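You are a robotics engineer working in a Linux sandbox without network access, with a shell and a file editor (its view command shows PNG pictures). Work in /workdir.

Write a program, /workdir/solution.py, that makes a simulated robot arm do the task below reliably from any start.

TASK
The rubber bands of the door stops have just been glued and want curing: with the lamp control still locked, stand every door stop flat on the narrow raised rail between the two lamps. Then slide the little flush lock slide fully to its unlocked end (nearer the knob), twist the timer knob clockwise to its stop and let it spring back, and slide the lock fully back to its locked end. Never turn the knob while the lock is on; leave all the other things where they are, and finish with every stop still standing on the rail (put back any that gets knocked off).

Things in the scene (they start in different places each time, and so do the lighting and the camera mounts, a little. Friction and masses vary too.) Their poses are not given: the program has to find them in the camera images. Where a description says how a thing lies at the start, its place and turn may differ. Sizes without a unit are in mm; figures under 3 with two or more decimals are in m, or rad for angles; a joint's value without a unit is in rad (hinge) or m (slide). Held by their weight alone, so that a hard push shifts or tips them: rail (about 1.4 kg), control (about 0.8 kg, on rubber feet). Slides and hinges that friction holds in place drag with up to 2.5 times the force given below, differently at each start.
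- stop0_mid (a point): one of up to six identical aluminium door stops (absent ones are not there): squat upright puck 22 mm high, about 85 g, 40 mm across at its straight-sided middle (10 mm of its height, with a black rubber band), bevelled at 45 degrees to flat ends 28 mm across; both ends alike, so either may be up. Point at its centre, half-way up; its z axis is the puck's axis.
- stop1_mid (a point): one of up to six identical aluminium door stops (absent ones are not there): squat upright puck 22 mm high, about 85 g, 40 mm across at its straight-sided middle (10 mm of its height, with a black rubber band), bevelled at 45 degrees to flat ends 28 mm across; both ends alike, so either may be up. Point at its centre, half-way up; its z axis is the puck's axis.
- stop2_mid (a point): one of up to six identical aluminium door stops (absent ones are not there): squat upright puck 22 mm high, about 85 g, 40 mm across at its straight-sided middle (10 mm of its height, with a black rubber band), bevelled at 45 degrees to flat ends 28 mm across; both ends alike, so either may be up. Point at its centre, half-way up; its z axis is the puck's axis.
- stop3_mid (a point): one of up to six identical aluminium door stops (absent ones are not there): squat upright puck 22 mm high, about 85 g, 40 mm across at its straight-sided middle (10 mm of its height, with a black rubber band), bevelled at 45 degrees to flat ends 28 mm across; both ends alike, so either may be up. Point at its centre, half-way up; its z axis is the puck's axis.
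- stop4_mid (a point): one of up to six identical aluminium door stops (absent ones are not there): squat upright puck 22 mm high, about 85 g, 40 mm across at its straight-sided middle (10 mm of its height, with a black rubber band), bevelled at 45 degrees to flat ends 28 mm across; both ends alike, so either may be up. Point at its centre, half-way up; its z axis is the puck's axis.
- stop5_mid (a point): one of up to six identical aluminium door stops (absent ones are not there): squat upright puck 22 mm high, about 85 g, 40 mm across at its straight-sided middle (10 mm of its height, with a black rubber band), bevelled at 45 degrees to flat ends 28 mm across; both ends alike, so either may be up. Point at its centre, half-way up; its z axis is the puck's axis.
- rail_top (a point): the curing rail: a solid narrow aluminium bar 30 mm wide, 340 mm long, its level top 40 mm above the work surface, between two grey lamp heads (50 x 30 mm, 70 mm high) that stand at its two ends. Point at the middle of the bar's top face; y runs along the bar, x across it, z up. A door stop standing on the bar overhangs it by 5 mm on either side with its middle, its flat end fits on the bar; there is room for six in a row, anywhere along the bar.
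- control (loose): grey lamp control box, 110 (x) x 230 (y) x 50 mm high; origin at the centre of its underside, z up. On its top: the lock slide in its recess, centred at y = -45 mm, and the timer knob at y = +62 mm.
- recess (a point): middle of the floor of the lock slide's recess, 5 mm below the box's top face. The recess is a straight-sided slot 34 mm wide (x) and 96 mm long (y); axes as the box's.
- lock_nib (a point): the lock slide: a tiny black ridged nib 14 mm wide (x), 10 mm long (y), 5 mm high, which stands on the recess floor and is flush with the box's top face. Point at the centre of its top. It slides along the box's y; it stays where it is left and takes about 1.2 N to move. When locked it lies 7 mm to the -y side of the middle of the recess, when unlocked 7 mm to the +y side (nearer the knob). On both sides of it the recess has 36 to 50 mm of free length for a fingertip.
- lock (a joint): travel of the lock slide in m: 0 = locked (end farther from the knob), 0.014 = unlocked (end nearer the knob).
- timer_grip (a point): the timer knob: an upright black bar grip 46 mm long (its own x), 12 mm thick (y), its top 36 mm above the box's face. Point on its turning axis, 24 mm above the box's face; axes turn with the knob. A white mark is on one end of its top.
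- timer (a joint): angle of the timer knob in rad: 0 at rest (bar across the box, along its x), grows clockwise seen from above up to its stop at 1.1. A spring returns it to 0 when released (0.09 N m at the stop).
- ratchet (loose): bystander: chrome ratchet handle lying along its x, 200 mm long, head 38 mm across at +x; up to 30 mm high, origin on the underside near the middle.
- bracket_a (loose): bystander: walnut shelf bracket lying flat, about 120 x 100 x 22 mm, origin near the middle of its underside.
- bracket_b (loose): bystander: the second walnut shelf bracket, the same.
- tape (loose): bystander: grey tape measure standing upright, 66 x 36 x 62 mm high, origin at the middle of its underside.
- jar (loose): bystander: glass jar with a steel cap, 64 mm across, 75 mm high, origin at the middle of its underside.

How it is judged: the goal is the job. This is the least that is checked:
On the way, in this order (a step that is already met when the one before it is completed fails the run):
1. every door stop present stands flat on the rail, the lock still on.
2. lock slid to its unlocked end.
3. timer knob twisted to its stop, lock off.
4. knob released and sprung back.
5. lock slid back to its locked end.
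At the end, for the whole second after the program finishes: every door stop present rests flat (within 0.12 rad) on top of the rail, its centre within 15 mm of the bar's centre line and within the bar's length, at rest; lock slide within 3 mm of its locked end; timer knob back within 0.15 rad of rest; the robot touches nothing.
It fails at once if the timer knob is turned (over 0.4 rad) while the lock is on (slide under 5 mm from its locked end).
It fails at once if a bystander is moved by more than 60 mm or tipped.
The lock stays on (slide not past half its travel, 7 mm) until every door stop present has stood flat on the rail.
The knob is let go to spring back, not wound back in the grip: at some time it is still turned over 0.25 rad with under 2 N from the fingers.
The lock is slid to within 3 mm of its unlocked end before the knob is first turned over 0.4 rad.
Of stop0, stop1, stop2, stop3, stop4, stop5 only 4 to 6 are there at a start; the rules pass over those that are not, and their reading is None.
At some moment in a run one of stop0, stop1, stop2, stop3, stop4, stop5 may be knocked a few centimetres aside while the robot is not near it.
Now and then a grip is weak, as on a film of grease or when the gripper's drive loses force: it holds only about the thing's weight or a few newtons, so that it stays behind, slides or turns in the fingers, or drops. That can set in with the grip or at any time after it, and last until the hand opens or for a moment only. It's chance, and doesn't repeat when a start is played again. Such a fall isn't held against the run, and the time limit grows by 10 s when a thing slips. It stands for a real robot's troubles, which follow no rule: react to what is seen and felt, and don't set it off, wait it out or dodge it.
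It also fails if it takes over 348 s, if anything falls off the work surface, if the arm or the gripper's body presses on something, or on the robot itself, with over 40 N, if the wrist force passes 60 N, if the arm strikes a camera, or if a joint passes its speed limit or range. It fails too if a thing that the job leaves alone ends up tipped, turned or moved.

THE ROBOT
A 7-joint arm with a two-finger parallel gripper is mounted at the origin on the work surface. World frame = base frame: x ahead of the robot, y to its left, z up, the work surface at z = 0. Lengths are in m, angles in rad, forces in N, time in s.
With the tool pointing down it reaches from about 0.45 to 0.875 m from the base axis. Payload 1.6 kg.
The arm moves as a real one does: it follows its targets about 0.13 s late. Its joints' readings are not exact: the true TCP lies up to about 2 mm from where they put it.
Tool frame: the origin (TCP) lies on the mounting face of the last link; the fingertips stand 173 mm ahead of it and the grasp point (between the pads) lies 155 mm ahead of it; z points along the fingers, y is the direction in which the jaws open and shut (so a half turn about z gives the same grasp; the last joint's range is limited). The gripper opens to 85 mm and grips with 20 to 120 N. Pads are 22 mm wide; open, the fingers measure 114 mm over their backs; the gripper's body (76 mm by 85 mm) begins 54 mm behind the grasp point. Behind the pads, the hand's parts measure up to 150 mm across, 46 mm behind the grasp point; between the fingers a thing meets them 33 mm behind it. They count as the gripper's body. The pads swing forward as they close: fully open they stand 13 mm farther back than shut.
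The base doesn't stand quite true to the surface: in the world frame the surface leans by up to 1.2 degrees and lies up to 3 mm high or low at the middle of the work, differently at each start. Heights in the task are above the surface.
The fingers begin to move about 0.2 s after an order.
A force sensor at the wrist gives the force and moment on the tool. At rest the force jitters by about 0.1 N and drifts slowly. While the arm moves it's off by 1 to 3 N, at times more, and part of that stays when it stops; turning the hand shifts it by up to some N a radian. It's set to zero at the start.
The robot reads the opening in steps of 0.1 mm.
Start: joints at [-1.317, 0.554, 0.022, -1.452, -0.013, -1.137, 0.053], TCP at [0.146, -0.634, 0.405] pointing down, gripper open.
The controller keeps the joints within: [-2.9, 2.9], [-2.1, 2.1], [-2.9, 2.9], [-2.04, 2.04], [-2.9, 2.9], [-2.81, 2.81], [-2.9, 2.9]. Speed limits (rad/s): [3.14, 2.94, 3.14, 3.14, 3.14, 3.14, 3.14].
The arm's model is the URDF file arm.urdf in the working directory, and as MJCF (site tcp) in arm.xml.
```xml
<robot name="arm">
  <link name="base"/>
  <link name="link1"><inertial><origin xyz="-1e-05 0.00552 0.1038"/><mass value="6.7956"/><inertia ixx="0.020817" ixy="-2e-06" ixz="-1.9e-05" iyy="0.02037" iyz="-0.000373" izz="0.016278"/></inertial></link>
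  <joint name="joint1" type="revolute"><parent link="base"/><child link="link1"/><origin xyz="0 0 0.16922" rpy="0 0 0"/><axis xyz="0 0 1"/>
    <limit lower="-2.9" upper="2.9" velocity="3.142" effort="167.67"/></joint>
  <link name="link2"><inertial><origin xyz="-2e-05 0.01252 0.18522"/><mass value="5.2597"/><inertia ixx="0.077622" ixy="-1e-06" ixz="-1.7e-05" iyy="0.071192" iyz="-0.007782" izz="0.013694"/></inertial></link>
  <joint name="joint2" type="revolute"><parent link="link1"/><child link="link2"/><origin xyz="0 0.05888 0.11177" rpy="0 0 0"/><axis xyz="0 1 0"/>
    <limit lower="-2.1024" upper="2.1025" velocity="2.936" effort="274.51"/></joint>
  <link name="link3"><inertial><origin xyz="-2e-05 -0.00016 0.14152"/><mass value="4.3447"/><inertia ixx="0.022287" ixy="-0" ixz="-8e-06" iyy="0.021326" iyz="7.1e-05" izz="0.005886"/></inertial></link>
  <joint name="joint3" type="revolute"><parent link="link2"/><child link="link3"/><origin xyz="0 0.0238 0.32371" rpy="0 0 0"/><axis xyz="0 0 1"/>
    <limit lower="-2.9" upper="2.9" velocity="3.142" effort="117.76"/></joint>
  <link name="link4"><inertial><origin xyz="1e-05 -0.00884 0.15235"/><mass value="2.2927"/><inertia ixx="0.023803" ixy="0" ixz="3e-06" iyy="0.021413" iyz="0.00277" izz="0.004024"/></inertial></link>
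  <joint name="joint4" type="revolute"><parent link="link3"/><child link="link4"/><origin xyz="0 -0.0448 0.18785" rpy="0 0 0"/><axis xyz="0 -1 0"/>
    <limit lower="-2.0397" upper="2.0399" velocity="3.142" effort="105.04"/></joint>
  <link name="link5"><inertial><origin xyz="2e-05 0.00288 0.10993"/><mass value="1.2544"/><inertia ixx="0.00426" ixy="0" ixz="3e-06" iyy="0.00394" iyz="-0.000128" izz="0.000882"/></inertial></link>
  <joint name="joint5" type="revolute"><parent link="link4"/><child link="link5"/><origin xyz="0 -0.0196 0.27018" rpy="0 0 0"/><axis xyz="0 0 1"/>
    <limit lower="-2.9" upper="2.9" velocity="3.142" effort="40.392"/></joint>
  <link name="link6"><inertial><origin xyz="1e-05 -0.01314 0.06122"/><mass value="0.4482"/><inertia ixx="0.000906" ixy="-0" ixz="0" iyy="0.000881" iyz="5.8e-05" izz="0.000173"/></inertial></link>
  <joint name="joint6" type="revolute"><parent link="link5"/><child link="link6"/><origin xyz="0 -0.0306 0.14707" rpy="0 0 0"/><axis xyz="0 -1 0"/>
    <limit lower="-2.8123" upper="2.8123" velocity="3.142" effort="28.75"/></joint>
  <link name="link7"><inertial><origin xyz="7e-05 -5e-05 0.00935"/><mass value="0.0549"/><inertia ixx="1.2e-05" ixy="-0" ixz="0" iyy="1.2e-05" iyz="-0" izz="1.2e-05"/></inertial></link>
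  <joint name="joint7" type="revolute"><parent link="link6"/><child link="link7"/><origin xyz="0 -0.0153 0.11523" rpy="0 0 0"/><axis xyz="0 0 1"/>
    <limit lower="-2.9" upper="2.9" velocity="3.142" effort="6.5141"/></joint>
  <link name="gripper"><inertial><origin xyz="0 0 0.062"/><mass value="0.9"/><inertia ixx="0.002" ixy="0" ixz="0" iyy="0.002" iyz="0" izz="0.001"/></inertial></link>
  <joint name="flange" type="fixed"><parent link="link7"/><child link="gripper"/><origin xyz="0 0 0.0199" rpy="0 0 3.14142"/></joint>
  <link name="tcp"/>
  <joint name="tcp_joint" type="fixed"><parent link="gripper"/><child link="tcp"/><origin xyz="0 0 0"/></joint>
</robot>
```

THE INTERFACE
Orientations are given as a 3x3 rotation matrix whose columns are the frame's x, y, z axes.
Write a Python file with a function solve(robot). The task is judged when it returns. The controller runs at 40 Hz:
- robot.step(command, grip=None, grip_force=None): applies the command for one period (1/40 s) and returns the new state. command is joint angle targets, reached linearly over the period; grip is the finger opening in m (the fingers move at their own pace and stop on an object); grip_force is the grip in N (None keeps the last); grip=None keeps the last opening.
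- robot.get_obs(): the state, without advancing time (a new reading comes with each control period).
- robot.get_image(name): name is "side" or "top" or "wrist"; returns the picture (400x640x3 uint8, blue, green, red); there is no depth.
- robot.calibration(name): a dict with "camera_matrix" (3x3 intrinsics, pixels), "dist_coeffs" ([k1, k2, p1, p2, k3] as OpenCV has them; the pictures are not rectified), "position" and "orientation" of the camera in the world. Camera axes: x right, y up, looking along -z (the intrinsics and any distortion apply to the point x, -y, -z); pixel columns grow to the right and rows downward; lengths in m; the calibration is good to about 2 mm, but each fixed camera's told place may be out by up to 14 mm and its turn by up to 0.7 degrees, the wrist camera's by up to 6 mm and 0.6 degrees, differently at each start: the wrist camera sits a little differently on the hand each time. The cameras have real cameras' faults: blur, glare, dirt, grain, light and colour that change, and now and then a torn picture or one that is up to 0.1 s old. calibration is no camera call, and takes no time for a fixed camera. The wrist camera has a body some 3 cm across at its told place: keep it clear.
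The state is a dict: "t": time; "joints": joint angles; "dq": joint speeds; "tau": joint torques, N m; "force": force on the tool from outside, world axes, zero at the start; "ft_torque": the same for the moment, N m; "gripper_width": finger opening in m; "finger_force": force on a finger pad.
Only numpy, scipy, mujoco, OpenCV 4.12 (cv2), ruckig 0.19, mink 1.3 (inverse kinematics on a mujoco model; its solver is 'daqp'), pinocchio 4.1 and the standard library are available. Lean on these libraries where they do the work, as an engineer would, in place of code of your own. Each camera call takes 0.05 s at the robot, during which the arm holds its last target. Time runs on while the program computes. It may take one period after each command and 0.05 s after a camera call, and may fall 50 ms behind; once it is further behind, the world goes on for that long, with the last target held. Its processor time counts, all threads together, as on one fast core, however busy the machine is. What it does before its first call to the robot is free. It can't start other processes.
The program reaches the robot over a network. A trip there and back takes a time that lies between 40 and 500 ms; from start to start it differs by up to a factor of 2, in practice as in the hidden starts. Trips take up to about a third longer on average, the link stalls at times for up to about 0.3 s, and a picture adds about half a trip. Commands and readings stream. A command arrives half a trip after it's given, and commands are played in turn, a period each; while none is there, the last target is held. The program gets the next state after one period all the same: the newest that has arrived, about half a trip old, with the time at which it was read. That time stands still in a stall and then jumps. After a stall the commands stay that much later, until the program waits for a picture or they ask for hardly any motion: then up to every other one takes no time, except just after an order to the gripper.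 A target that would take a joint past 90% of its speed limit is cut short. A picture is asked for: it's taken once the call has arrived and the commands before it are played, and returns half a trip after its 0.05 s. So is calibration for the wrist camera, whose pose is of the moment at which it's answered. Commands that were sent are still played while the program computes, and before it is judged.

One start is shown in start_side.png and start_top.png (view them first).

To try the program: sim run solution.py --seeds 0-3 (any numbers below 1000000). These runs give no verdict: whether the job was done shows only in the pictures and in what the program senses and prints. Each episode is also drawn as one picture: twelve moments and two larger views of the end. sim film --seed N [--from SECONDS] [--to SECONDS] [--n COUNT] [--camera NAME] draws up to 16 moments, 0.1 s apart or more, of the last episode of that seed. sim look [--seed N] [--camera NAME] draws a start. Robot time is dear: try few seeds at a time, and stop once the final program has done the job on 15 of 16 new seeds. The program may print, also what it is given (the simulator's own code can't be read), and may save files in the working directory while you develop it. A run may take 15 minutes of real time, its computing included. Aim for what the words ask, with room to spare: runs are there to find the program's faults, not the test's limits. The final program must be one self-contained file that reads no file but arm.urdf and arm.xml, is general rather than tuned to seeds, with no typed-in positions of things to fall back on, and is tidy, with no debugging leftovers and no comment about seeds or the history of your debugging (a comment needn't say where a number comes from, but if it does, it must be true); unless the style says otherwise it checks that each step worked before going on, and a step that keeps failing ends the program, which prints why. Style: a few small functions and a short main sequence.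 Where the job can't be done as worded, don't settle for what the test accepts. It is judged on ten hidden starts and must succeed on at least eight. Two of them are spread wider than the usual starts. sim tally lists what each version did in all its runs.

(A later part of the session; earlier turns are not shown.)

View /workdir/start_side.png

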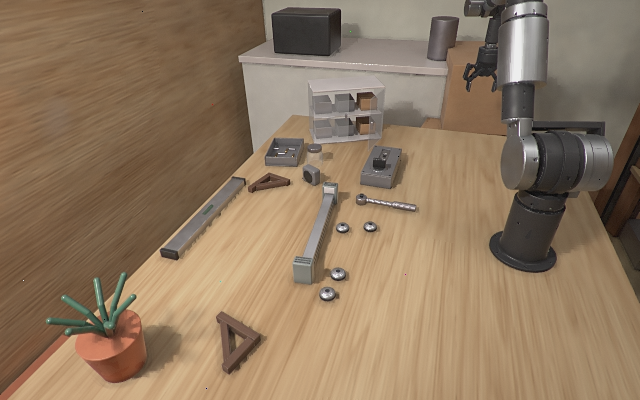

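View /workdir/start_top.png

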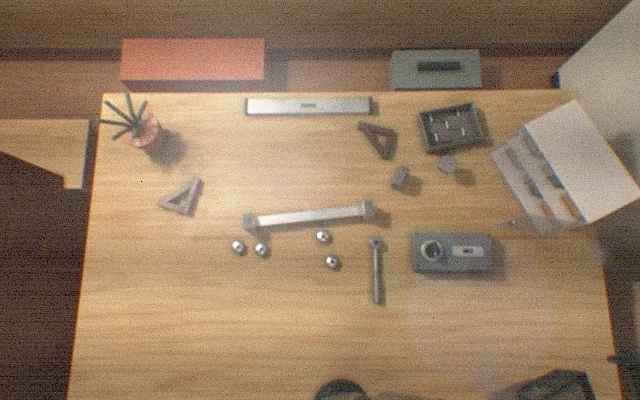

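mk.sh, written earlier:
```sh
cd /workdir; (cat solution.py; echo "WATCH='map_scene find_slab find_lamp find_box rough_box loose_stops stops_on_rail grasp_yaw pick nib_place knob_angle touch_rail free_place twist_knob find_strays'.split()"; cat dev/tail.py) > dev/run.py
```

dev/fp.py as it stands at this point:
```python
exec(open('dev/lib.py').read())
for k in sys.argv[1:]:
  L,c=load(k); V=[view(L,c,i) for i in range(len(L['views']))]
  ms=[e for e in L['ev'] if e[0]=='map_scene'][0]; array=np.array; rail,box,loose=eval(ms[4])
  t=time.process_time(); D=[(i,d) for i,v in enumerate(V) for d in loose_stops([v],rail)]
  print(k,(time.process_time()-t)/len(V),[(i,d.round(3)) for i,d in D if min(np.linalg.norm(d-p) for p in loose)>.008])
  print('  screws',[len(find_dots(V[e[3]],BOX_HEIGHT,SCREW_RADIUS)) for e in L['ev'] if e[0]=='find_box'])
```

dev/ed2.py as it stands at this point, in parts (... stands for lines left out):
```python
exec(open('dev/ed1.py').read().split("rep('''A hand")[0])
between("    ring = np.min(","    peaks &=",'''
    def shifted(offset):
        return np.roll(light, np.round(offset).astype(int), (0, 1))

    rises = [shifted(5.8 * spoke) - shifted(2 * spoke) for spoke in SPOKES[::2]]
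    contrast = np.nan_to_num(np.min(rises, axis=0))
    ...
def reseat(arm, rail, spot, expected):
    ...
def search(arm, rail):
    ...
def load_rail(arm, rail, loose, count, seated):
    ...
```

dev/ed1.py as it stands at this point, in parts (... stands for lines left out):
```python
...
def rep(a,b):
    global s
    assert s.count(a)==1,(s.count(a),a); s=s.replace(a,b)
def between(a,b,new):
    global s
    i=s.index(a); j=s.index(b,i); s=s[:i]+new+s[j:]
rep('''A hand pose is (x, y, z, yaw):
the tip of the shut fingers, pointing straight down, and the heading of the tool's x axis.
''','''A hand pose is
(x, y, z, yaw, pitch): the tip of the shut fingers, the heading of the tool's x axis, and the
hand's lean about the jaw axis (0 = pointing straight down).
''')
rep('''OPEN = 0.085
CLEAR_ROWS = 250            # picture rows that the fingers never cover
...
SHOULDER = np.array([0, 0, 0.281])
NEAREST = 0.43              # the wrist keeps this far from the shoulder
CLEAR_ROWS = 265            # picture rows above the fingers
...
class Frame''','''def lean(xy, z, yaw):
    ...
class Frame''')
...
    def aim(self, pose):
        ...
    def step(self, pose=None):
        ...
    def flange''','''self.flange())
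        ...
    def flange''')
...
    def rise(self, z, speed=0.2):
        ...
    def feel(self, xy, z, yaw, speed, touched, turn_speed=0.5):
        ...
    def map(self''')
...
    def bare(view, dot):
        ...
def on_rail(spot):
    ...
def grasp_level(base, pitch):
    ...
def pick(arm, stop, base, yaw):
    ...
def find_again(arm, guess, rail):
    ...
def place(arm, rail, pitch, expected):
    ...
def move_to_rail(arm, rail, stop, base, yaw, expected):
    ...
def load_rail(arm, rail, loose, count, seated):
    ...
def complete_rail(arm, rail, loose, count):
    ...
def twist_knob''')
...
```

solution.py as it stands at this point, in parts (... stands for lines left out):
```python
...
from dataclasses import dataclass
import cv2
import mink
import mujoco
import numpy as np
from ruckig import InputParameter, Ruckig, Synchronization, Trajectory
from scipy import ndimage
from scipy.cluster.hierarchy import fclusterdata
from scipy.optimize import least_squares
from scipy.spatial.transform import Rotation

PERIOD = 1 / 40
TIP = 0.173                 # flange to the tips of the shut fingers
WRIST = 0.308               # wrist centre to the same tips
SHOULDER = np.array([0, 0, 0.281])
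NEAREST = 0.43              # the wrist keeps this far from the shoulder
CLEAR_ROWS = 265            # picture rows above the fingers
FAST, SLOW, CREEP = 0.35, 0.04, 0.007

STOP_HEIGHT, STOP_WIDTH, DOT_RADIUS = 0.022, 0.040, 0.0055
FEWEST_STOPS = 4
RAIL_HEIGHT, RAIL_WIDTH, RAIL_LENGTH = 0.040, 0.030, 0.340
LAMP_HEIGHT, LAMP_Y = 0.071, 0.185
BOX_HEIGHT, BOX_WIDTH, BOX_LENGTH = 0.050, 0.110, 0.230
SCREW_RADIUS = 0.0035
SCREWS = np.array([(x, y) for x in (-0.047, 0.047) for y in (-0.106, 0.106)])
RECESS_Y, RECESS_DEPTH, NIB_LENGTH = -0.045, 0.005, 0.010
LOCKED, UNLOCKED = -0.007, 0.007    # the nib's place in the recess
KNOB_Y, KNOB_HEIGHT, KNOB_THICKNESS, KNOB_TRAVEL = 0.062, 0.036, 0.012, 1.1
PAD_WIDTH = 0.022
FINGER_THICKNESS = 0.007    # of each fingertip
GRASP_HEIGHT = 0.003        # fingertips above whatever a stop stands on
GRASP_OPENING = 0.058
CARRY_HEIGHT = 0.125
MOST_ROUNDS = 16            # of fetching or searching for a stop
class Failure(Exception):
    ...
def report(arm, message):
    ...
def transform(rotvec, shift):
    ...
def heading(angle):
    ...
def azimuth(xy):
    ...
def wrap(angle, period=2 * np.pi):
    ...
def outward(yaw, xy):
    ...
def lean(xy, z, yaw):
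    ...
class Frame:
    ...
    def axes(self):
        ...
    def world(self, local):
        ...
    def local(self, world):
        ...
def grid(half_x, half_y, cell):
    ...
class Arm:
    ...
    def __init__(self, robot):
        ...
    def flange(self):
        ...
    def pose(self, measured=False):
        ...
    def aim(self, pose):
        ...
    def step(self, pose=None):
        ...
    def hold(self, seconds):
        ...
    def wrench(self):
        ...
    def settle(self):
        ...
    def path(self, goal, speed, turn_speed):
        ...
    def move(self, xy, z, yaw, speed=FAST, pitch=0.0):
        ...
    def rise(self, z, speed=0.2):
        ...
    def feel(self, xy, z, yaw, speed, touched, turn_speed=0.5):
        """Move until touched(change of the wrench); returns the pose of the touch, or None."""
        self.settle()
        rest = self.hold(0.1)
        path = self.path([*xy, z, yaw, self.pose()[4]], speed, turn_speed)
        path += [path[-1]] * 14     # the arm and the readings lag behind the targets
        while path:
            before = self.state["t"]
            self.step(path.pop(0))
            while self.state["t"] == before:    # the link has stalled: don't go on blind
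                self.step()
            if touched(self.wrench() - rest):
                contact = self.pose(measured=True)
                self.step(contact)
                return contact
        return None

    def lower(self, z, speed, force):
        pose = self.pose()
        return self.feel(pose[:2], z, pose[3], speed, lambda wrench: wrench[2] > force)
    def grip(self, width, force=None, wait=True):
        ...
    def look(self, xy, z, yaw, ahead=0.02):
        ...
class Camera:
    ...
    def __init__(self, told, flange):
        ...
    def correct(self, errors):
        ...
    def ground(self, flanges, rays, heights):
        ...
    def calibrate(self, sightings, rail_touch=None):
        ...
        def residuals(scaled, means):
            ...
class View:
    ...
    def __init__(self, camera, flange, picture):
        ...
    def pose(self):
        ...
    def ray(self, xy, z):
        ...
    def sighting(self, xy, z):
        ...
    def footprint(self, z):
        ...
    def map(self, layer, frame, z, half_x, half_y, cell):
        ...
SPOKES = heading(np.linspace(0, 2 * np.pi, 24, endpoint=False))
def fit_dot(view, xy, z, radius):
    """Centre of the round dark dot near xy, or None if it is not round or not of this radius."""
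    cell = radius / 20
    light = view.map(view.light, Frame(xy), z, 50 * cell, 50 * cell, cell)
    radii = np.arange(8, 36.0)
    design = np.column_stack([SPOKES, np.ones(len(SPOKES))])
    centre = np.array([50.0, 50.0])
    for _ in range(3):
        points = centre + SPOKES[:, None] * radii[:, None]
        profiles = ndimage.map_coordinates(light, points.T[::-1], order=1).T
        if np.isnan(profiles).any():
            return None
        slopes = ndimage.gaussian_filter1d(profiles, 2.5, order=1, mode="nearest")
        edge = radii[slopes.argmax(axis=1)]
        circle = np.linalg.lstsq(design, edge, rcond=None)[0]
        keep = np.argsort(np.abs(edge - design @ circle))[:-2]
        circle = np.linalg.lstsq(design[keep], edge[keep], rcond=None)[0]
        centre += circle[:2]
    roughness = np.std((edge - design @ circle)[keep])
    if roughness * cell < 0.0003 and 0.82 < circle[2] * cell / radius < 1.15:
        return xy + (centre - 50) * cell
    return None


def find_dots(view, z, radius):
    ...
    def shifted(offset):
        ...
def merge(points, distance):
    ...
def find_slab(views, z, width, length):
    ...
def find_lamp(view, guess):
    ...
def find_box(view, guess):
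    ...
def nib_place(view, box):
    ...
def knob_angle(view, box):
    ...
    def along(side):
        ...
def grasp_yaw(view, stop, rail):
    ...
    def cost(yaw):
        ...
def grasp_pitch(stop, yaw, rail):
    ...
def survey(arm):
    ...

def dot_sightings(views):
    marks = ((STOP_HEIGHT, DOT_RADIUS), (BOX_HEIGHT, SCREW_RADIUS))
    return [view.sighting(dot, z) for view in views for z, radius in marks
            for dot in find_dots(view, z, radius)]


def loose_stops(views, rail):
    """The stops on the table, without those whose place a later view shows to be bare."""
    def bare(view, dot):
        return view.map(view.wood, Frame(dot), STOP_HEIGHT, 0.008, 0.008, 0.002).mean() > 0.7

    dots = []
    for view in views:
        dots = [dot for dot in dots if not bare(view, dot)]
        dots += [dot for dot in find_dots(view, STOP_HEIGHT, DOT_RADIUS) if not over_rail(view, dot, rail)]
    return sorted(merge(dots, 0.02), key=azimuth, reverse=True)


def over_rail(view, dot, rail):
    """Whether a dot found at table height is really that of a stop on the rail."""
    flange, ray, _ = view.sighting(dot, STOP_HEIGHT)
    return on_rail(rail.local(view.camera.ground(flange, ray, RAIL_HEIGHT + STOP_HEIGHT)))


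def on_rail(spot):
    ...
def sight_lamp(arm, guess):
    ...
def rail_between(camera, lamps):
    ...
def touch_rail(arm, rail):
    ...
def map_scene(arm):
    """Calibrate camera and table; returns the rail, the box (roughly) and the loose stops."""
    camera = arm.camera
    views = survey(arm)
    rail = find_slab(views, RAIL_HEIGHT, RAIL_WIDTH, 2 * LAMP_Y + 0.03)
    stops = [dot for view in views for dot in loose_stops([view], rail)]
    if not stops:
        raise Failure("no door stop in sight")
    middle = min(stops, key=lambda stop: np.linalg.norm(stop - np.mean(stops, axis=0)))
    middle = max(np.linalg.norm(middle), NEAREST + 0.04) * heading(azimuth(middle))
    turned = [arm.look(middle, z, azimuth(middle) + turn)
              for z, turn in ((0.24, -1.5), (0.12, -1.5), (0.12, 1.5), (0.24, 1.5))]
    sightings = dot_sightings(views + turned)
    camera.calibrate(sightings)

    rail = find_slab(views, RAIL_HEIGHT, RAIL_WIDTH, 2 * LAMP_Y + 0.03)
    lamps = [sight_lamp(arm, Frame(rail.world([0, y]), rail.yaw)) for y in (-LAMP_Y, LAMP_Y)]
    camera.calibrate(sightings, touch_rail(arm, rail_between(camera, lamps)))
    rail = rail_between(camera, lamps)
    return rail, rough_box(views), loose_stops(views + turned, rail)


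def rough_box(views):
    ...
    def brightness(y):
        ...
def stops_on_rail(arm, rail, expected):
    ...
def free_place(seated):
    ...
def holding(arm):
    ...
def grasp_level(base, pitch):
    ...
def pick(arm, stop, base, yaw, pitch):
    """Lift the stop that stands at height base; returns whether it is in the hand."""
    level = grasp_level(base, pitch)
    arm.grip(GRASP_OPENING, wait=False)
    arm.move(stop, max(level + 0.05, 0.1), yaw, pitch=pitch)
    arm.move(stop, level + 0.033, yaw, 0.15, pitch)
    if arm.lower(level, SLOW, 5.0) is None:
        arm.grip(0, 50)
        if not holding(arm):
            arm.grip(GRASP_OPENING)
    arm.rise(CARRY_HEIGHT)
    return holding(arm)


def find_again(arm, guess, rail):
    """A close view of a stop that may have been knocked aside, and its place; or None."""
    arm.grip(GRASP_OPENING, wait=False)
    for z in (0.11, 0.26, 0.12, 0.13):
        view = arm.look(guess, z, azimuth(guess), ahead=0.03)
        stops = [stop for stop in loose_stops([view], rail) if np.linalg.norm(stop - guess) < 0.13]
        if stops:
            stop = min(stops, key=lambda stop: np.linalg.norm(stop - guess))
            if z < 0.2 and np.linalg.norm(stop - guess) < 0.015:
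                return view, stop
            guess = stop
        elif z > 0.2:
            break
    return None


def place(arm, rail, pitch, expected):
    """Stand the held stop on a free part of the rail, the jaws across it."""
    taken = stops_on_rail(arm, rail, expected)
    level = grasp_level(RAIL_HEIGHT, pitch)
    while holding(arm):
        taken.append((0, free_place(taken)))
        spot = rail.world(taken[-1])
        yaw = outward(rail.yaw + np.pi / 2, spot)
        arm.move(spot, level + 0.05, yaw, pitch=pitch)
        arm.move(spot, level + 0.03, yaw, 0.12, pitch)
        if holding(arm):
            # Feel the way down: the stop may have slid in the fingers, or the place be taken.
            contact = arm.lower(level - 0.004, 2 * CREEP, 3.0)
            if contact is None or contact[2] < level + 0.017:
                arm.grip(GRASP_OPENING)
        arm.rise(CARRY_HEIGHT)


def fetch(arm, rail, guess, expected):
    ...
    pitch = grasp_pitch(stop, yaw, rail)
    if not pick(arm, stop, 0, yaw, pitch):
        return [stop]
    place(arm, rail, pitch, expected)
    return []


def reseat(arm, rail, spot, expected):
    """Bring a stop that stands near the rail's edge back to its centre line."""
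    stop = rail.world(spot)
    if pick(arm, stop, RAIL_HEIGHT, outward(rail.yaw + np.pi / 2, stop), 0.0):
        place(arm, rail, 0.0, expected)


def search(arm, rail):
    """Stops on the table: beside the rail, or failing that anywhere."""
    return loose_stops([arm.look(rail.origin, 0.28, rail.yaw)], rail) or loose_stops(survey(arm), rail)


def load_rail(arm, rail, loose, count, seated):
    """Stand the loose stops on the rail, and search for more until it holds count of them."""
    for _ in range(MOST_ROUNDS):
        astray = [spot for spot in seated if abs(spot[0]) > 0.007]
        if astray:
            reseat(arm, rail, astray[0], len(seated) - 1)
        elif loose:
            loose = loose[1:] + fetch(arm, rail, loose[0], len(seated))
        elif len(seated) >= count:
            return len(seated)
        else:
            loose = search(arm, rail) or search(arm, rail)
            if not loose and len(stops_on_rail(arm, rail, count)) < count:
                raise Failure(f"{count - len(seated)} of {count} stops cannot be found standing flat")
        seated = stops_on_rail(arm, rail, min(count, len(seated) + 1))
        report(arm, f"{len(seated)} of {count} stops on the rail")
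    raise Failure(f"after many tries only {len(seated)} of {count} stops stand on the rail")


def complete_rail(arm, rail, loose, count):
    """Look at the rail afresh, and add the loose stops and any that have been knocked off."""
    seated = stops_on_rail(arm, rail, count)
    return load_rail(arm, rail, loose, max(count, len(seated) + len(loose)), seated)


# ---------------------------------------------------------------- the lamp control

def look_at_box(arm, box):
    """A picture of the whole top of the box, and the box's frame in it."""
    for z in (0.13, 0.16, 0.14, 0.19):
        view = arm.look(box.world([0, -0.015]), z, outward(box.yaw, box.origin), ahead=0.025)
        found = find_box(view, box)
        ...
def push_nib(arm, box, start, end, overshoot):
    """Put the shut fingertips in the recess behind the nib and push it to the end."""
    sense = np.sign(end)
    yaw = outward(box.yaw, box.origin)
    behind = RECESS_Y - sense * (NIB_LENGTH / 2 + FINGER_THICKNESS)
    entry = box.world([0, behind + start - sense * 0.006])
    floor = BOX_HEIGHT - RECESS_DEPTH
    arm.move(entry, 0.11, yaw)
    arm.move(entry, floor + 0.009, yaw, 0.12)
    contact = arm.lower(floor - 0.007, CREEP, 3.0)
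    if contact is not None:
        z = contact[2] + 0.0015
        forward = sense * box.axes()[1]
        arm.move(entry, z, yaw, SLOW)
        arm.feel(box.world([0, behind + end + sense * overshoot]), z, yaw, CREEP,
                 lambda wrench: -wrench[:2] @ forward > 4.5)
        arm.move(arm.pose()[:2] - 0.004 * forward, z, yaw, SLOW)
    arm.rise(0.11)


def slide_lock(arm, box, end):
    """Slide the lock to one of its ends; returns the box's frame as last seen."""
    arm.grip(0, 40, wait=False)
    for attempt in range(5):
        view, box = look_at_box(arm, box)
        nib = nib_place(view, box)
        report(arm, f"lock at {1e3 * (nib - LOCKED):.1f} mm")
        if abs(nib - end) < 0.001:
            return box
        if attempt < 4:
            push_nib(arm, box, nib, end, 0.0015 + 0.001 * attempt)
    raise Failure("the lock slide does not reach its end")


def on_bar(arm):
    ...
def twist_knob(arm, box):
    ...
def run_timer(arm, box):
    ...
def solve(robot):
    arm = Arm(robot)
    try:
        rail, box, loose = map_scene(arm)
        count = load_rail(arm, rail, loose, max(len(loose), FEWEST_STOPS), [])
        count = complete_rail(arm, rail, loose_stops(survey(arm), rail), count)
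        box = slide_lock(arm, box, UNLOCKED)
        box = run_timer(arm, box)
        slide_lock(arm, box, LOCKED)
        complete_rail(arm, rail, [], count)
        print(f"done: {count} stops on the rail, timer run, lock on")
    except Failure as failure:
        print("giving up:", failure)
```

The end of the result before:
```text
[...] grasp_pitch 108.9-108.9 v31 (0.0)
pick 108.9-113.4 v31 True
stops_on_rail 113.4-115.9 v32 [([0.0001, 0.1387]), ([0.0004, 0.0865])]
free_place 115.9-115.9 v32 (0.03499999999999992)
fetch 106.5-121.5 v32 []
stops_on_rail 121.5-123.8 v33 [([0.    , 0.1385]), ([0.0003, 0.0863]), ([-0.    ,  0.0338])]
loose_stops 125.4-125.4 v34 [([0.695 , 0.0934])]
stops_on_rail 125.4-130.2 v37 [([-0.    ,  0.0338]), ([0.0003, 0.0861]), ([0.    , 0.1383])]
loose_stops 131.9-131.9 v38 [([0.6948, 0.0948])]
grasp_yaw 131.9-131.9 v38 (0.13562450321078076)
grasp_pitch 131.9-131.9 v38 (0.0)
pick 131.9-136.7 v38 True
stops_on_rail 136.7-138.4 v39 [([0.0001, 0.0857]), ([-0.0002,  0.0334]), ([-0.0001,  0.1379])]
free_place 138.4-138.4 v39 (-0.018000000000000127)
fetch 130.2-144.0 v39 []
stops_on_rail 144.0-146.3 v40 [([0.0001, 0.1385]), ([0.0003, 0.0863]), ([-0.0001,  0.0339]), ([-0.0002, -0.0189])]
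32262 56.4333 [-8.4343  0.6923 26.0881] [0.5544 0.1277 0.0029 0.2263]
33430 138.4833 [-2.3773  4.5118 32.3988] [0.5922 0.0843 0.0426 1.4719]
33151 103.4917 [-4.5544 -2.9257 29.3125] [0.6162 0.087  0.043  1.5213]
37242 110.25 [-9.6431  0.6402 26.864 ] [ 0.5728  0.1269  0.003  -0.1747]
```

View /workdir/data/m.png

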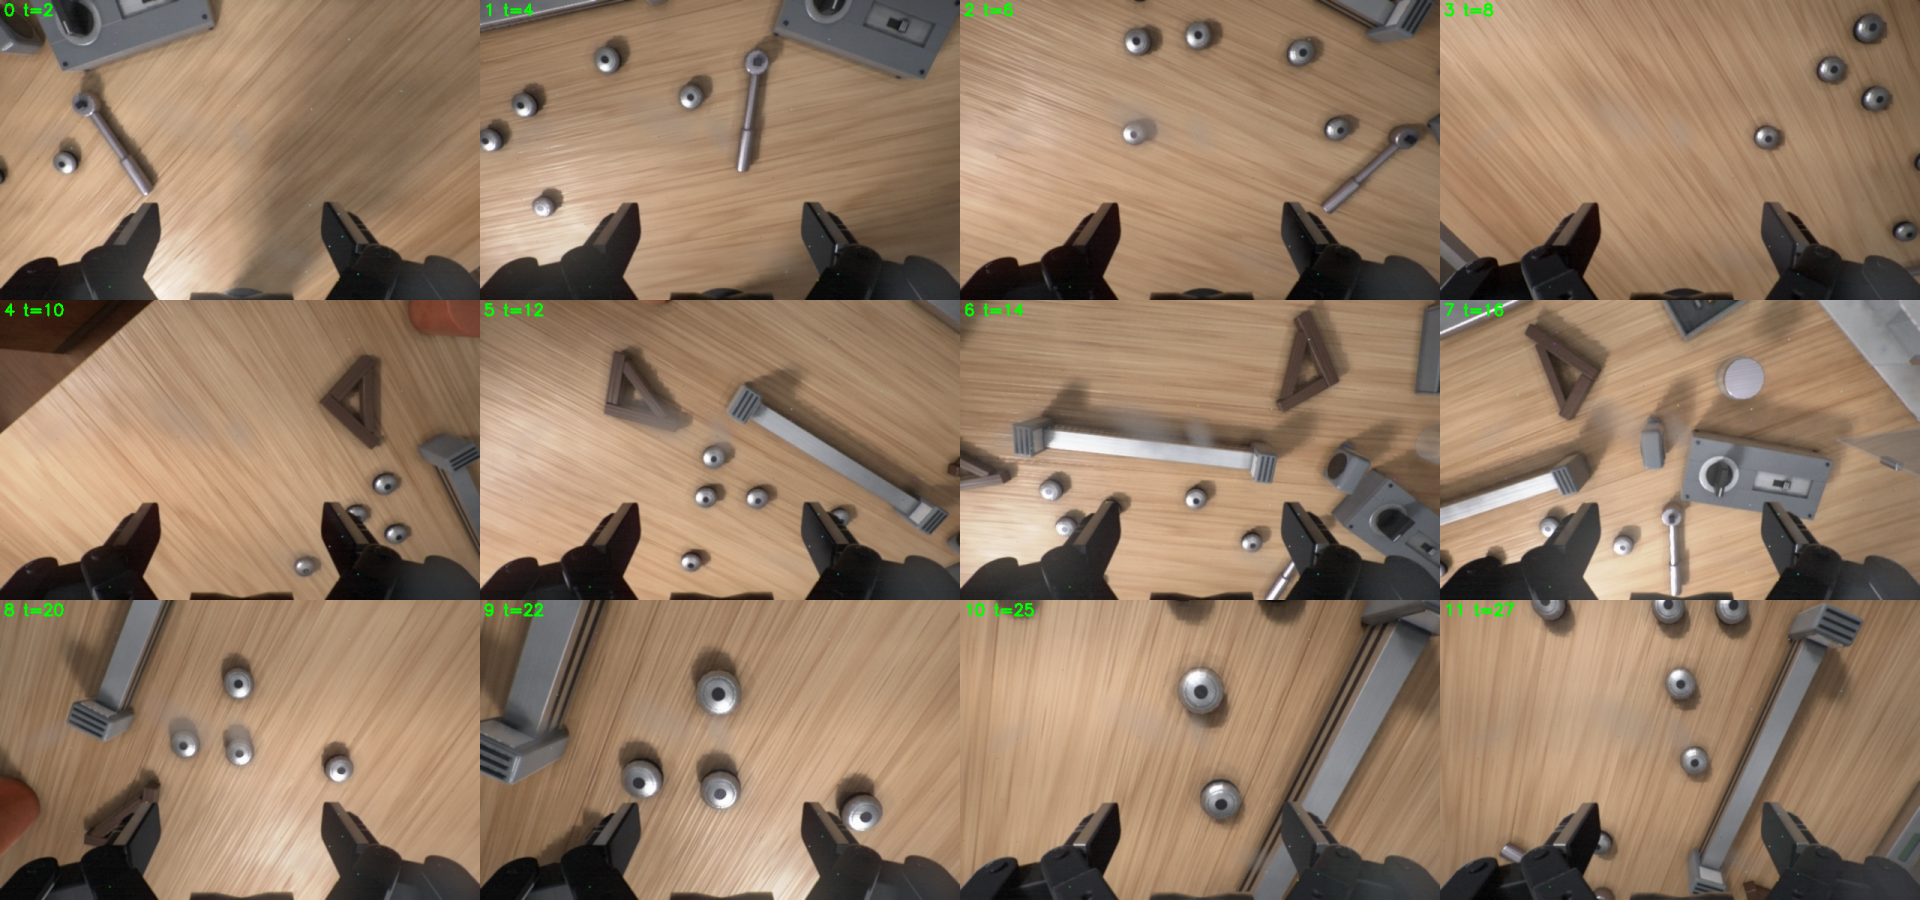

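```bash
cd /workdir; python -c "
exec(open('dev/lib.py').read())
for k,a,b in ((32262,55.9,57),(33430,138.1,139),(33151,42.3,44.1)):
  L,c=load(k); print(k)
  for t in L['trace'][::2]:
    if a<t[0]<b: print('%.2f'%t[0],(tip(c,t[1])[2]*1e3).round(1),(tip(c,t[2])[2]*1e3).round(1),t[3][:3].round(1),round(t[4]*1e3,1),round(t[5],1))
for k in (34478,33758,33098,32262,33430,33151,37242):
  L,c=load(k); print(k,[round(r[2]*1e3,1) for i0,i1,g,r,sp in L['feels'] if r is not None], [round(np.max([t[3][2] for t in L['trace'][i1:i1+45]])) for i0,i1,g,r,sp in L['feels'] if g[2]<.01])
"
```

```text
32262
55.91 3.0 2.7 [-1.1  0.1  0.3] 58.0 0.0
55.96 3.0 2.7 [-1.3 -0.2 -0. ] 58.0 0.0
56.01 3.0 2.7 [-1.3 -0.1  0.1] 58.0 0.0
56.08 3.0 2.7 [-1.4 -0.1 -0. ] 58.0 0.0
56.13 3.0 2.7 [-1.3 -0.2  0. ] 58.0 0.0
56.18 3.0 2.7 [-1.4 -0.1  0.1] 58.0 0.0
56.23 3.0 2.7 [-1.3 -0.2 -0. ] 58.0 0.0
56.28 3.0 2.7 [-1.3 -0.1 -0. ] 58.0 0.0
56.33 3.0 2.7 [-1.3 -0.2 -0.2] 52.2 0.0
56.38 3.0 2.7 [-1.3 -0.2 -0.1] 44.9 0.0
56.43 3.0 2.9 [-8.4  0.7 26.1] 37.8 48.3
56.48 3.0 3.3 [-0.6 -0.3 -0.4] 37.5 50.1
56.53 3.0 3.2 [-1.1 -0.1 -0.4] 37.5 50.1
56.58 3.0 3.2 [-1.2 -0.1 -0.4] 37.5 50.1
56.63 3.6 3.2 [-1.2 -0.2 -0.4] 37.5 50.1
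56.67 5.6 3.2 [-1.2 -0.2 -0.4] 37.5 50.1
56.73 10.0 3.2 [-1.2 -0.1 -0.4] 37.5 50.1
56.78 16.8 3.3 [-1.3 -0.5 -1.4] 37.5 50.1
56.83 25.7 4.1 [-0.8 -0.3 -2.2] 37.5 50.1
56.88 35.5 6.5 [-1.6 -0.9 -1.8] 37.5 50.1
56.93 45.5 11.1 [-1.6 -0.1 -2.6] 37.5 50.1
56.98 55.5 18.1 [-1.6  0.1 -2. ] 37.5 50.1
33430
138.11 41.4 45.3 [ 4.7  1.9 -0.5] 37.7 50.2
138.16 40.7 44.6 [ 4.8  1.8 -0.6] 37.7 50.2
138.20 40.0 44.0 [ 4.7  1.9 -1. ] 37.7 50.2
138.25 39.3 43.3 [ 4.6  1.6 -0.7] 37.7 50.2
138.31 39.0 42.7 [ 1.7  2.6 14.6] 37.7 51.6
138.38 42.7 42.7 [ 0.9  4.1 19.4] 37.7 52.0
138.43 42.7 42.6 [-0.7  4.2 23.9] 37.7 52.3
138.48 42.7 42.6 [-2.4  4.5 32.4] 37.7 53.1
138.53 42.7 42.6 [-2.3  4.  29.3] 37.7 52.9
138.57 42.7 42.7 [ 1.6  2.7 13.9] 37.7 51.5
138.63 42.9 42.7 [ 1.8  2.9 11.6] 37.7 51.3
138.68 44.0 42.7 [ 1.9  2.9 11.8] 37.7 51.3
138.73 47.2 42.6 [4.8 2.  0.2] 44.9 0.0
138.77 52.8 42.6 [ 4.7  1.5 -0.1] 49.8 0.0
138.83 60.8 42.6 [4.7 1.6 0.3] 57.6 0.0
138.88 70.2 42.6 [ 4.8  1.7 -0.2] 58.0 0.0
138.93 80.2 43.2 [4.6 1.6 0.1] 58.0 0.0
138.97 90.2 44.9 [ 5.1  2.  -0.7] 58.0 0.0
33151
42.32 3.0 2.7 [-0.6 -3.6  0.2] 58.0 0.0
42.38 3.0 2.7 [-0.5 -3.7  0.1] 58.0 0.0
42.42 3.0 2.7 [-0.6 -3.7 -0.2] 58.0 0.0
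42.49 3.0 2.7 [-0.8 -3.7 -0.2] 58.0 0.0
42.54 3.0 2.7 [-0.8 -3.6  0.1] 58.0 0.0
42.60 3.0 2.7 [-0.8 -3.5  0.1] 58.0 0.0
42.65 3.0 2.7 [-0.7 -3.7  0.2] 58.0 0.0
42.70 3.0 2.7 [-0.8 -3.5  0.2] 58.0 0.0
42.75 3.0 2.7 [-0.7 -3.7  0.1] 56.6 0.0
42.80 3.0 2.7 [-0.8 -3.8 -0. ] 49.8 0.0
42.85 3.0 2.7 [-0.8 -3.7 -0. ] 42.3 0.0
42.90 3.0 3.0 [-1.5 -4.3 13.6] 37.7 49.2
42.95 3.0 3.1 [-0.8 -3.9  1.4] 37.7 49.9
43.00 3.0 3.1 [-0.9 -3.8  1.5] 37.5 49.9
43.05 3.0 3.1 [-0.8 -3.8  1.5] 37.5 49.9
43.10 3.6 3.1 [-0.6 -3.6 -0.7] 37.9 42.1
43.15 5.6 3.1 [-0.6 -3.6 -0.8] 39.2 12.6
43.20 10.0 3.1 [-0.6 -3.6 -0.5] 39.3 10.4
43.25 16.8 3.1 [-0.6 -3.7 -0.6] 39.3 10.3
43.30 25.7 3.6 [-0.2 -3.5 -0.9] 39.3 6.8
43.35 35.5 5.4 [ 0.2 -3.1 -1.5] 39.3 6.4
43.40 45.5 9.3 [-0.5 -3.  -2.1] 39.2 6.1
43.45 55.5 15.8 [-1.6 -3.5  1. ] 37.5 0.8
43.50 65.5 24.6 [ 0.2 -2.8 -0.5] 29.6 0.0
43.55 75.5 34.9 [ 0.5 -3.4 -0.8] 21.7 0.0
43.59 85.5 43.8 [-0.7 -5.3 -0.9] 15.0 0.0
43.65 95.5 56.1 [ 0.5 -4.4 -0.6] 5.5 0.0
43.70 105.1 66.4 [ 0.7 -5.  -0.1] 0.3 0.0
43.75 113.5 76.5 [-0.3 -3.6 -0.1] 0.0 0.0
43.80 119.6 86.5 [-0.5 -3.3  0.5] 0.0 0.0
43.85 123.2 96.3 [ 0.9 -4.4  0.2] 0.0 0.0
43.90 124.7 105.7 [-0.3 -2.6  1.6] 0.0 0.0
43.95 125.0 113.9 [-0.1 -3.3  1.9] 0.0 0.0
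43.99 125.0 119.3 [-0.  -3.9  0.7] 0.0 0.0
44.05 125.0 124.0 [-0.6 -2.9  1.3] 0.0 0.0
34478 [np.float64(41.8), np.float64(43.3), np.float64(43.0), np.float64(43.1), np.float64(43.3), np.float64(43.2), np.float64(45.2), np.float64(45.3), np.float64(67.9), np.float64(45.3), np.float64(46.8)] [13, 6, 25, 15, 15, 15]
33758 [np.float64(40.1), np.float64(43.2), np.float64(43.5), np.float64(43.1), np.float64(43.2), np.float64(43.0), np.float64(46.1), np.float64(67.9), np.float64(46.0), np.float64(47.5)] [26, 17, 26, 25, 26]
33098 [np.float64(40.4), np.float64(40.8), np.float64(42.9), np.float64(43.1), np.float64(43.0), np.float64(43.3), np.float64(43.1), np.float64(42.7), np.float64(44.8), np.float64(67.9), np.float64(44.9), np.float64(46.3)] [5, 16, 15, 23, 26, 9, 16]
32262 [np.float64(38.9), np.float64(43.7), np.float64(43.5), np.float64(44.1), np.float64(43.9), np.float64(45.3), np.float64(68.0), np.float64(45.4), np.float64(46.9)] [22, 26, 26, 14]
33430 [np.float64(44.1), np.float64(43.8), np.float64(43.1), np.float64(45.1), np.float64(42.9), np.float64(42.8), np.float64(42.7), np.float64(46.3), np.float64(67.9), np.float64(46.2), np.float64(47.7)] [14, 20, 13, 26, 14, 16]
33151 [np.float64(40.9), np.float64(40.4), np.float64(43.2), np.float64(43.2), np.float64(42.9), np.float64(43.0), np.float64(45.1), np.float64(68.1), np.float64(45.2)] [14, 24, 17, 17, 12, 15]
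37242 [np.float64(40.1), np.float64(41.5), np.float64(42.0), np.float64(42.3), np.float64(42.2), np.float64(42.7), np.float64(47.6)] [15, 25, 22, 14, 27, 23]
```

```bash
cd /workdir; cat > dev/ed3.py <<'E'
exec(open('dev/ed1.py').read().split("rep('''A hand")[0])
between("def loose_stops","def over_rail",'''def loose_stops(views, rail):
    """The stops that stand on the table, from left to right."""
    dots = [dot for view in views for dot in find_dots(view, STOP_HEIGHT, DOT_RADIUS)
            if not over_rail(view, dot, rail)]
    return sorted(merge(dots, 0.02), key=azimuth, reverse=True)


''')
rep("[dot for view in views for dot in loose_stops([view], rail)]","loose_stops(views, rail)")
rep("FAST, SLOW, CREEP = 0.35, 0.04, 0.007","FAST, SLOW, CREEP = 0.35, 0.022, 0.007")
rep("FEWEST_STOPS = 4\n","FEWEST_STOPS, MOST_STOPS = 4, 6\n")
rep("arm.move(stop, level + 0.033, yaw, 0.15, pitch)","arm.move(stop, level + 0.03, yaw, 0.15, pitch)")
rep("arm.move(spot, level + 0.03, yaw, 0.12, pitch)","arm.move(spot, level + 0.027, yaw, 0.12, pitch)")
rep("2 * CREEP","1.5 * CREEP")
between("def fetch","def reseat",'''def fetch(arm, rail, view, stop, expected):
    """Bring a stop from the table to the rail; returns whether it got lifted."""
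    yaw = grasp_yaw(view, stop, rail)
    pitch = grasp_pitch(stop, yaw, rail)
    lifted = pick(arm, stop, 0, yaw, pitch)
    if lifted:
        place(arm, rail, pitch, expected)
    return lifted


''')
between("def load_rail","# ---------------------------------------------------------------- the lamp",'''def load_rail(arm, rail, loose, count):
    """Stand the loose stops on the rail, and any that go missing; returns how many it holds.

    count is the number of stops that the rail should hold already.
    """
    seated = stops_on_rail(arm, rail, count)
    count = min(max(count, len(seated) + len(loose), FEWEST_STOPS), MOST_STOPS)
    for _ in range(MOST_ROUNDS):
        expected = len(seated)
        astray = [spot for spot in seated if abs(spot[0]) > 0.007]
        if astray:
            reseat(arm, rail, astray[0], expected - 1)
        elif loose:
            guess = loose.pop(0)
            view, stop = find_again(arm, guess, rail)
            if stop is None or np.linalg.norm(stop - guess) > 0.015:
                count = max(count - 1, FEWEST_STOPS)    # it has moved, and may be listed twice
            if stop is not None and fetch(arm, rail, view, stop, expected):
                expected += 1
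            elif stop is not None:
                loose.append(stop)
        elif len(seated) >= count:
            return len(seated)
        else:
            loose = search(arm, rail) or search(arm, rail)
            if not loose and len(stops_on_rail(arm, rail, count)) < count:
                raise Failure(f"{count - len(seated)} of {count} stops cannot be found standing flat")
        seated = stops_on_rail(arm, rail, expected)
        count = max(count, expected, len(seated))
        report(arm, f"stops on the rail: {len(seated)}")
    raise Failure(f"after many tries only {len(seated)} of {count} stops stand on the rail")


''')
rep('''knocked aside, and its place; or None."""''','''knocked aside, and its place (None if gone)."""''')
rep("            break\n    return None\n\n\ndef place","            break\n    return view, None\n\n\ndef place")
rep("load_rail(arm, rail, loose, max(len(loose), FEWEST_STOPS), [])","load_rail(arm, rail, loose, 0)")
rep("complete_rail(arm, rail, loose_stops(survey(arm), rail), count)","load_rail(arm, rail, loose_stops(survey(arm), rail), count)    # none overlooked?")
rep("complete_rail(arm, rail, [], count)","load_rail(arm, rail, [], count)     # none knocked off meanwhile?")
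rep("if abs(nib - end) < 0.001:","if abs(nib - end) < 0.0007 + 0.00025 * attempt:")
rep("arm.move(entry, z, yaw, SLOW)","arm.move(entry, z, yaw)")
open('solution.py','w').write(s)
E
python dev/ed3.py; sh dev/mk.sh
(cat solution.py; cat <<'E'
def put(arm,rail,guess,xy,base,yaw,pitch=0.):
    view,stop=find_again(arm,guess,rail); y=grasp_yaw(view,stop,rail)
    if not pick(arm,stop,0,y,pitch): print('slip'); return
    lv=grasp_level(base,pitch); arm.move(xy,.125,yaw,pitch=pitch); arm.move(xy,lv+.012,yaw,.1,pitch); arm.lower(lv-.003,.01,3); arm.grip(.055); arm.rise(.125)
def solve(robot):
    arm=Arm(robot); rail,box,loose=map_scene(arm); print(len(loose))
    a=rail.yaw
    put(arm,rail,loose[0],rail.world([-.0365,.06]),0,a,-.25)
    put(arm,rail,loose[1],rail.world([0,.085]),.04,a+np.pi/2)
    put(arm,rail,loose[2],rail.world([0,.035]),.04,a+np.pi/2)
    put(arm,rail,loose[3],rail.world([.010,-.08]),.04,a+np.pi/2)
    put(arm,rail,loose[4],np.array([.30,.10]),0,.32,.42)
    put(arm,rail,loose[5],rail.world([.0365,.14]),0,a,.25)
    report(arm,'staged')
    print(load_rail(arm,rail,[],6))
E
echo "WATCH='map_scene loose_stops stops_on_rail grasp_yaw grasp_pitch pick free_place'.split()"; cat dev/tail.py) > dev/stage.py; sim run dev/stage.py --seeds 6
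```

```text
seed 6: ran (227.77 s, 2.07 s of it while the program computed)
  peaks (forces smoothed over 0.04 s; joint_speed as a share of its limit): {'wrist_N': 22.39, 'joint_speed': 0.66}
  printed:
    7
    slip
    slip
    109.6 s: staged
    130.9 s: stops on the rail: 3
    134.4 s: stops on the rail: 3
    152.1 s: stops on the rail: 4
    168.3 s: stops on the rail: 4
    186.7 s: stops on the rail: 5
    207.9 s: stops on the rail: 5
    226.3 s: stops on the rail: 6
    6
    log 37242 errors [ 2.0924 -4.8757 10.9216 -0.1104 -2.0401  3.3276  1.3688  8.8522  2.2746]
seed 6 drawn, picture: /workdir/pics/film_13_6.png
1 run
```

```bash
cd /workdir; python -c "
exec(open('dev/lib.py').read())
L,c=load(37242); L['ev']=[e for e in L['ev'] if e[1]>36]; events(L)
print(np.abs([t[1] for t in L['trace']]).max(0))
for i0,i1,g,r,sp in L['feels']: print('%.1f'%L['trace'][i1][0],g,r)
"
```

View /workdir/pics/film_13_6.png

```text
loose_stops 37.3-37.3 v13 [([0.3411, 0.263 ]), ([0.4789, 0.3044]), ([0.5514, 0.3287]), ([0.5212, 0.222 ]), ([0.5732, 0.127 ]), ([0.5586, 0.0656]), ([ 0.4754, -0.0487])]
loose_stops 40.2-40.2 v14 [([0.3395, 0.2622])]
grasp_yaw 40.2-40.2 v14 (0.6576098934754766)
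pick 40.2-47.0 v14 False
loose_stops 48.8-48.8 v15 [([0.4779, 0.305 ]), ([0.5207, 0.2226])]
grasp_yaw 48.8-48.8 v15 (0.044432302775950894)
pick 48.8-54.1 v15 True
loose_stops 61.4-61.4 v16 [([0.5513, 0.329 ])]
grasp_yaw 61.4-61.4 v16 (0.27629897643881485)
pick 61.4-66.5 v16 True
loose_stops 74.3-74.3 v17 [([0.5206, 0.2223]), ([0.5725, 0.1279])]
grasp_yaw 74.3-74.3 v17 (0.010851197842136562)
pick 74.3-79.5 v17 True
loose_stops 86.9-86.9 v18 [([0.5728, 0.1273])]
grasp_yaw 86.9-86.9 v18 (-0.1740809824962949)
pick 86.9-92.7 v18 False
loose_stops 95.0-95.0 v19 [([0.5723, 0.1264])]
loose_stops 96.8-96.8 v20 [([0.573 , 0.1264]), ([ 0.4755, -0.0487])]
loose_stops 98.7-98.7 v21 [([0.5727, 0.1266])]
grasp_yaw 98.7-98.7 v21 (-0.04415923407341382)
pick 98.7-104.3 v21 True
stops_on_rail 109.6-114.8 v24 [([ 0.0099, -0.0811]), ([0.0003, 0.0828]), ([0.0004, 0.033 ])]
pick 114.8-120.3 v24 True
stops_on_rail 120.3-122.6 v25 [([0.0003, 0.0833]), ([0.0004, 0.0335])]
free_place 122.6-122.6 v25 (0.139)
stops_on_rail 128.6-130.9 v26 [([0.0005, 0.0829]), ([0.0004, 0.0331]), ([0.0006, 0.1382])]
loose_stops 132.7-132.7 v27 [([0.6923, 0.2873]), ([ 0.4756, -0.0485])]
stops_on_rail 132.7-134.4 v28 [([0.0002, 0.0832]), ([0.0002, 0.0336]), ([0.0003, 0.1385])]
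loose_stops 136.3-136.3 v29 [([0.6923, 0.2881])]
grasp_yaw 136.3-136.3 v29 (-0.26020821122789145)
grasp_pitch 136.3-136.3 v29 (0.24323060031169275)
pick 136.3-141.7 v29 True
stops_on_rail 141.7-143.5 v30 [([0.    , 0.0829]), ([0.    , 0.0331]), ([-0.0112,  0.1395])]
free_place 143.5-143.5 v30 (-0.018000000000000127)
stops_on_rail 149.8-152.1 v31 [([0.    , 0.0831]), ([0.0001, 0.0333]), ([ 0.0001, -0.0204]), ([-0.0111,  0.1397])]
pick 152.1-157.6 v31 True
stops_on_rail 157.6-159.9 v32 [([-0.    ,  0.0829]), ([0.0002, 0.0333]), ([ 0.0001, -0.0205])]
free_place 159.9-159.9 v32 (0.139)
stops_on_rail 166.0-168.3 v33 [([0.0001, 0.0828]), ([0.0002, 0.033 ]), ([ 0.0001, -0.0206]), ([0.0005, 0.1389])]
loose_stops 170.3-170.3 v34 [([ 0.474, -0.049])]
grasp_yaw 170.3-170.3 v34 (-0.4957077819320011)
grasp_pitch 170.3-170.3 v34 (0.0)
pick 170.3-175.9 v34 True
stops_on_rail 175.9-177.8 v35 [([0.    , 0.0834]), ([0.0003, 0.0337]), ([ 0.0002, -0.02  ]), ([0.0005, 0.1395])]
free_place 177.8-177.8 v35 (-0.07200000000000017)
stops_on_rail 184.1-186.7 v36 [([ 0.    , -0.0202]), ([ 0.0003, -0.0729]), ([-0.0001,  0.0831]), ([0.    , 0.0335]), ([0.0004, 0.1393])]
loose_stops 188.5-188.5 v37 []
loose_stops 205.3-205.3 v45 [([0.34  , 0.2607])]
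stops_on_rail 205.3-207.9 v46 [([-0.    , -0.0205]), ([ 0.0001, -0.0732]), ([-0.0001,  0.0826]), ([-0.   ,  0.033]), ([0.0004, 0.1385])]
loose_stops 210.1-210.1 v47 [([0.3389, 0.2597])]
grasp_yaw 210.1-210.1 v47 (0.3921298423736157)
grasp_pitch 210.1-210.1 v47 (0.007433573853759506)
pick 210.1-215.4 v47 True
stops_on_rail 215.4-217.6 v48 [([ 0.0005, -0.0209]), ([ 0.0006, -0.0737]), ([0.0005, 0.0827]), ([0.0006, 0.0328]), ([0.0009, 0.1387])]
free_place 217.6-217.6 v48 (-0.12500000000000022)
stops_on_rail 224.0-226.3 v49 [([ 0.0002, -0.0732]), ([ 0.0001, -0.1256]), ([0.    , 0.0831]), ([0.0001, 0.0333]), ([ 0.0001, -0.0204]), ([0.0005, 0.1391])]
[1.4796 1.3308 1.4372 2.0097 1.6417 1.4879 1.6459]
36.6 [ 0.6515  0.15    0.027  -0.027 ] [ 0.6516  0.1499  0.0401 -0.0271  0.    ]
44.7 [0.362  0.2796 0.0057 0.658 ] None
52.6 [0.4779 0.305  0.003  0.0444] None
58.4 [0.6538 0.235  0.04   1.5438] [ 0.6538  0.235   0.0421  1.5437 -0.    ]
65.0 [0.5513 0.329  0.003  0.2763] None
71.2 [0.6525 0.185  0.04   1.5438] None
78.0 [0.5206 0.2223 0.003  0.0109] None
83.8 [0.6594 0.0698 0.04   1.5438] [0.6594 0.0698 0.0422 1.5439 0.0001]
91.2 [ 0.5728  0.1273  0.0075 -0.1741] None
102.8 [ 0.5727  0.1266  0.0057 -0.0442] None
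108.4 [ 0.6918  0.289   0.0027 -0.027 ] [ 0.6918  0.289   0.0056 -0.0269  0.2501]
119.0 [0.6592 0.0686 0.043  1.5438] None
127.6 [0.6553 0.289  0.039  1.5438] [ 0.6553  0.2889  0.0438  1.5436 -0.    ]
140.2 [ 0.6923  0.2881  0.0056 -0.2602] None
148.8 [0.651  0.132  0.0416 1.5438] [0.651  0.1321 0.0463 1.5441 0.2432]
156.3 [0.6441 0.29   0.043  1.5438] None
165.0 [0.6553 0.289  0.039  1.5438] [ 0.6553  0.289   0.0432  1.5438 -0.    ]
174.4 [ 0.474  -0.049   0.003  -0.4957] None
183.3 [0.6496 0.078  0.039  1.5438] [0.6496 0.0777 0.0425 1.5438 0.0004]
213.9 [0.3389 0.2597 0.0031 0.3921] None
223.0 [0.6482 0.0251 0.0391 1.5438] [0.6482 0.0251 0.0411 1.5437 0.0074]
```

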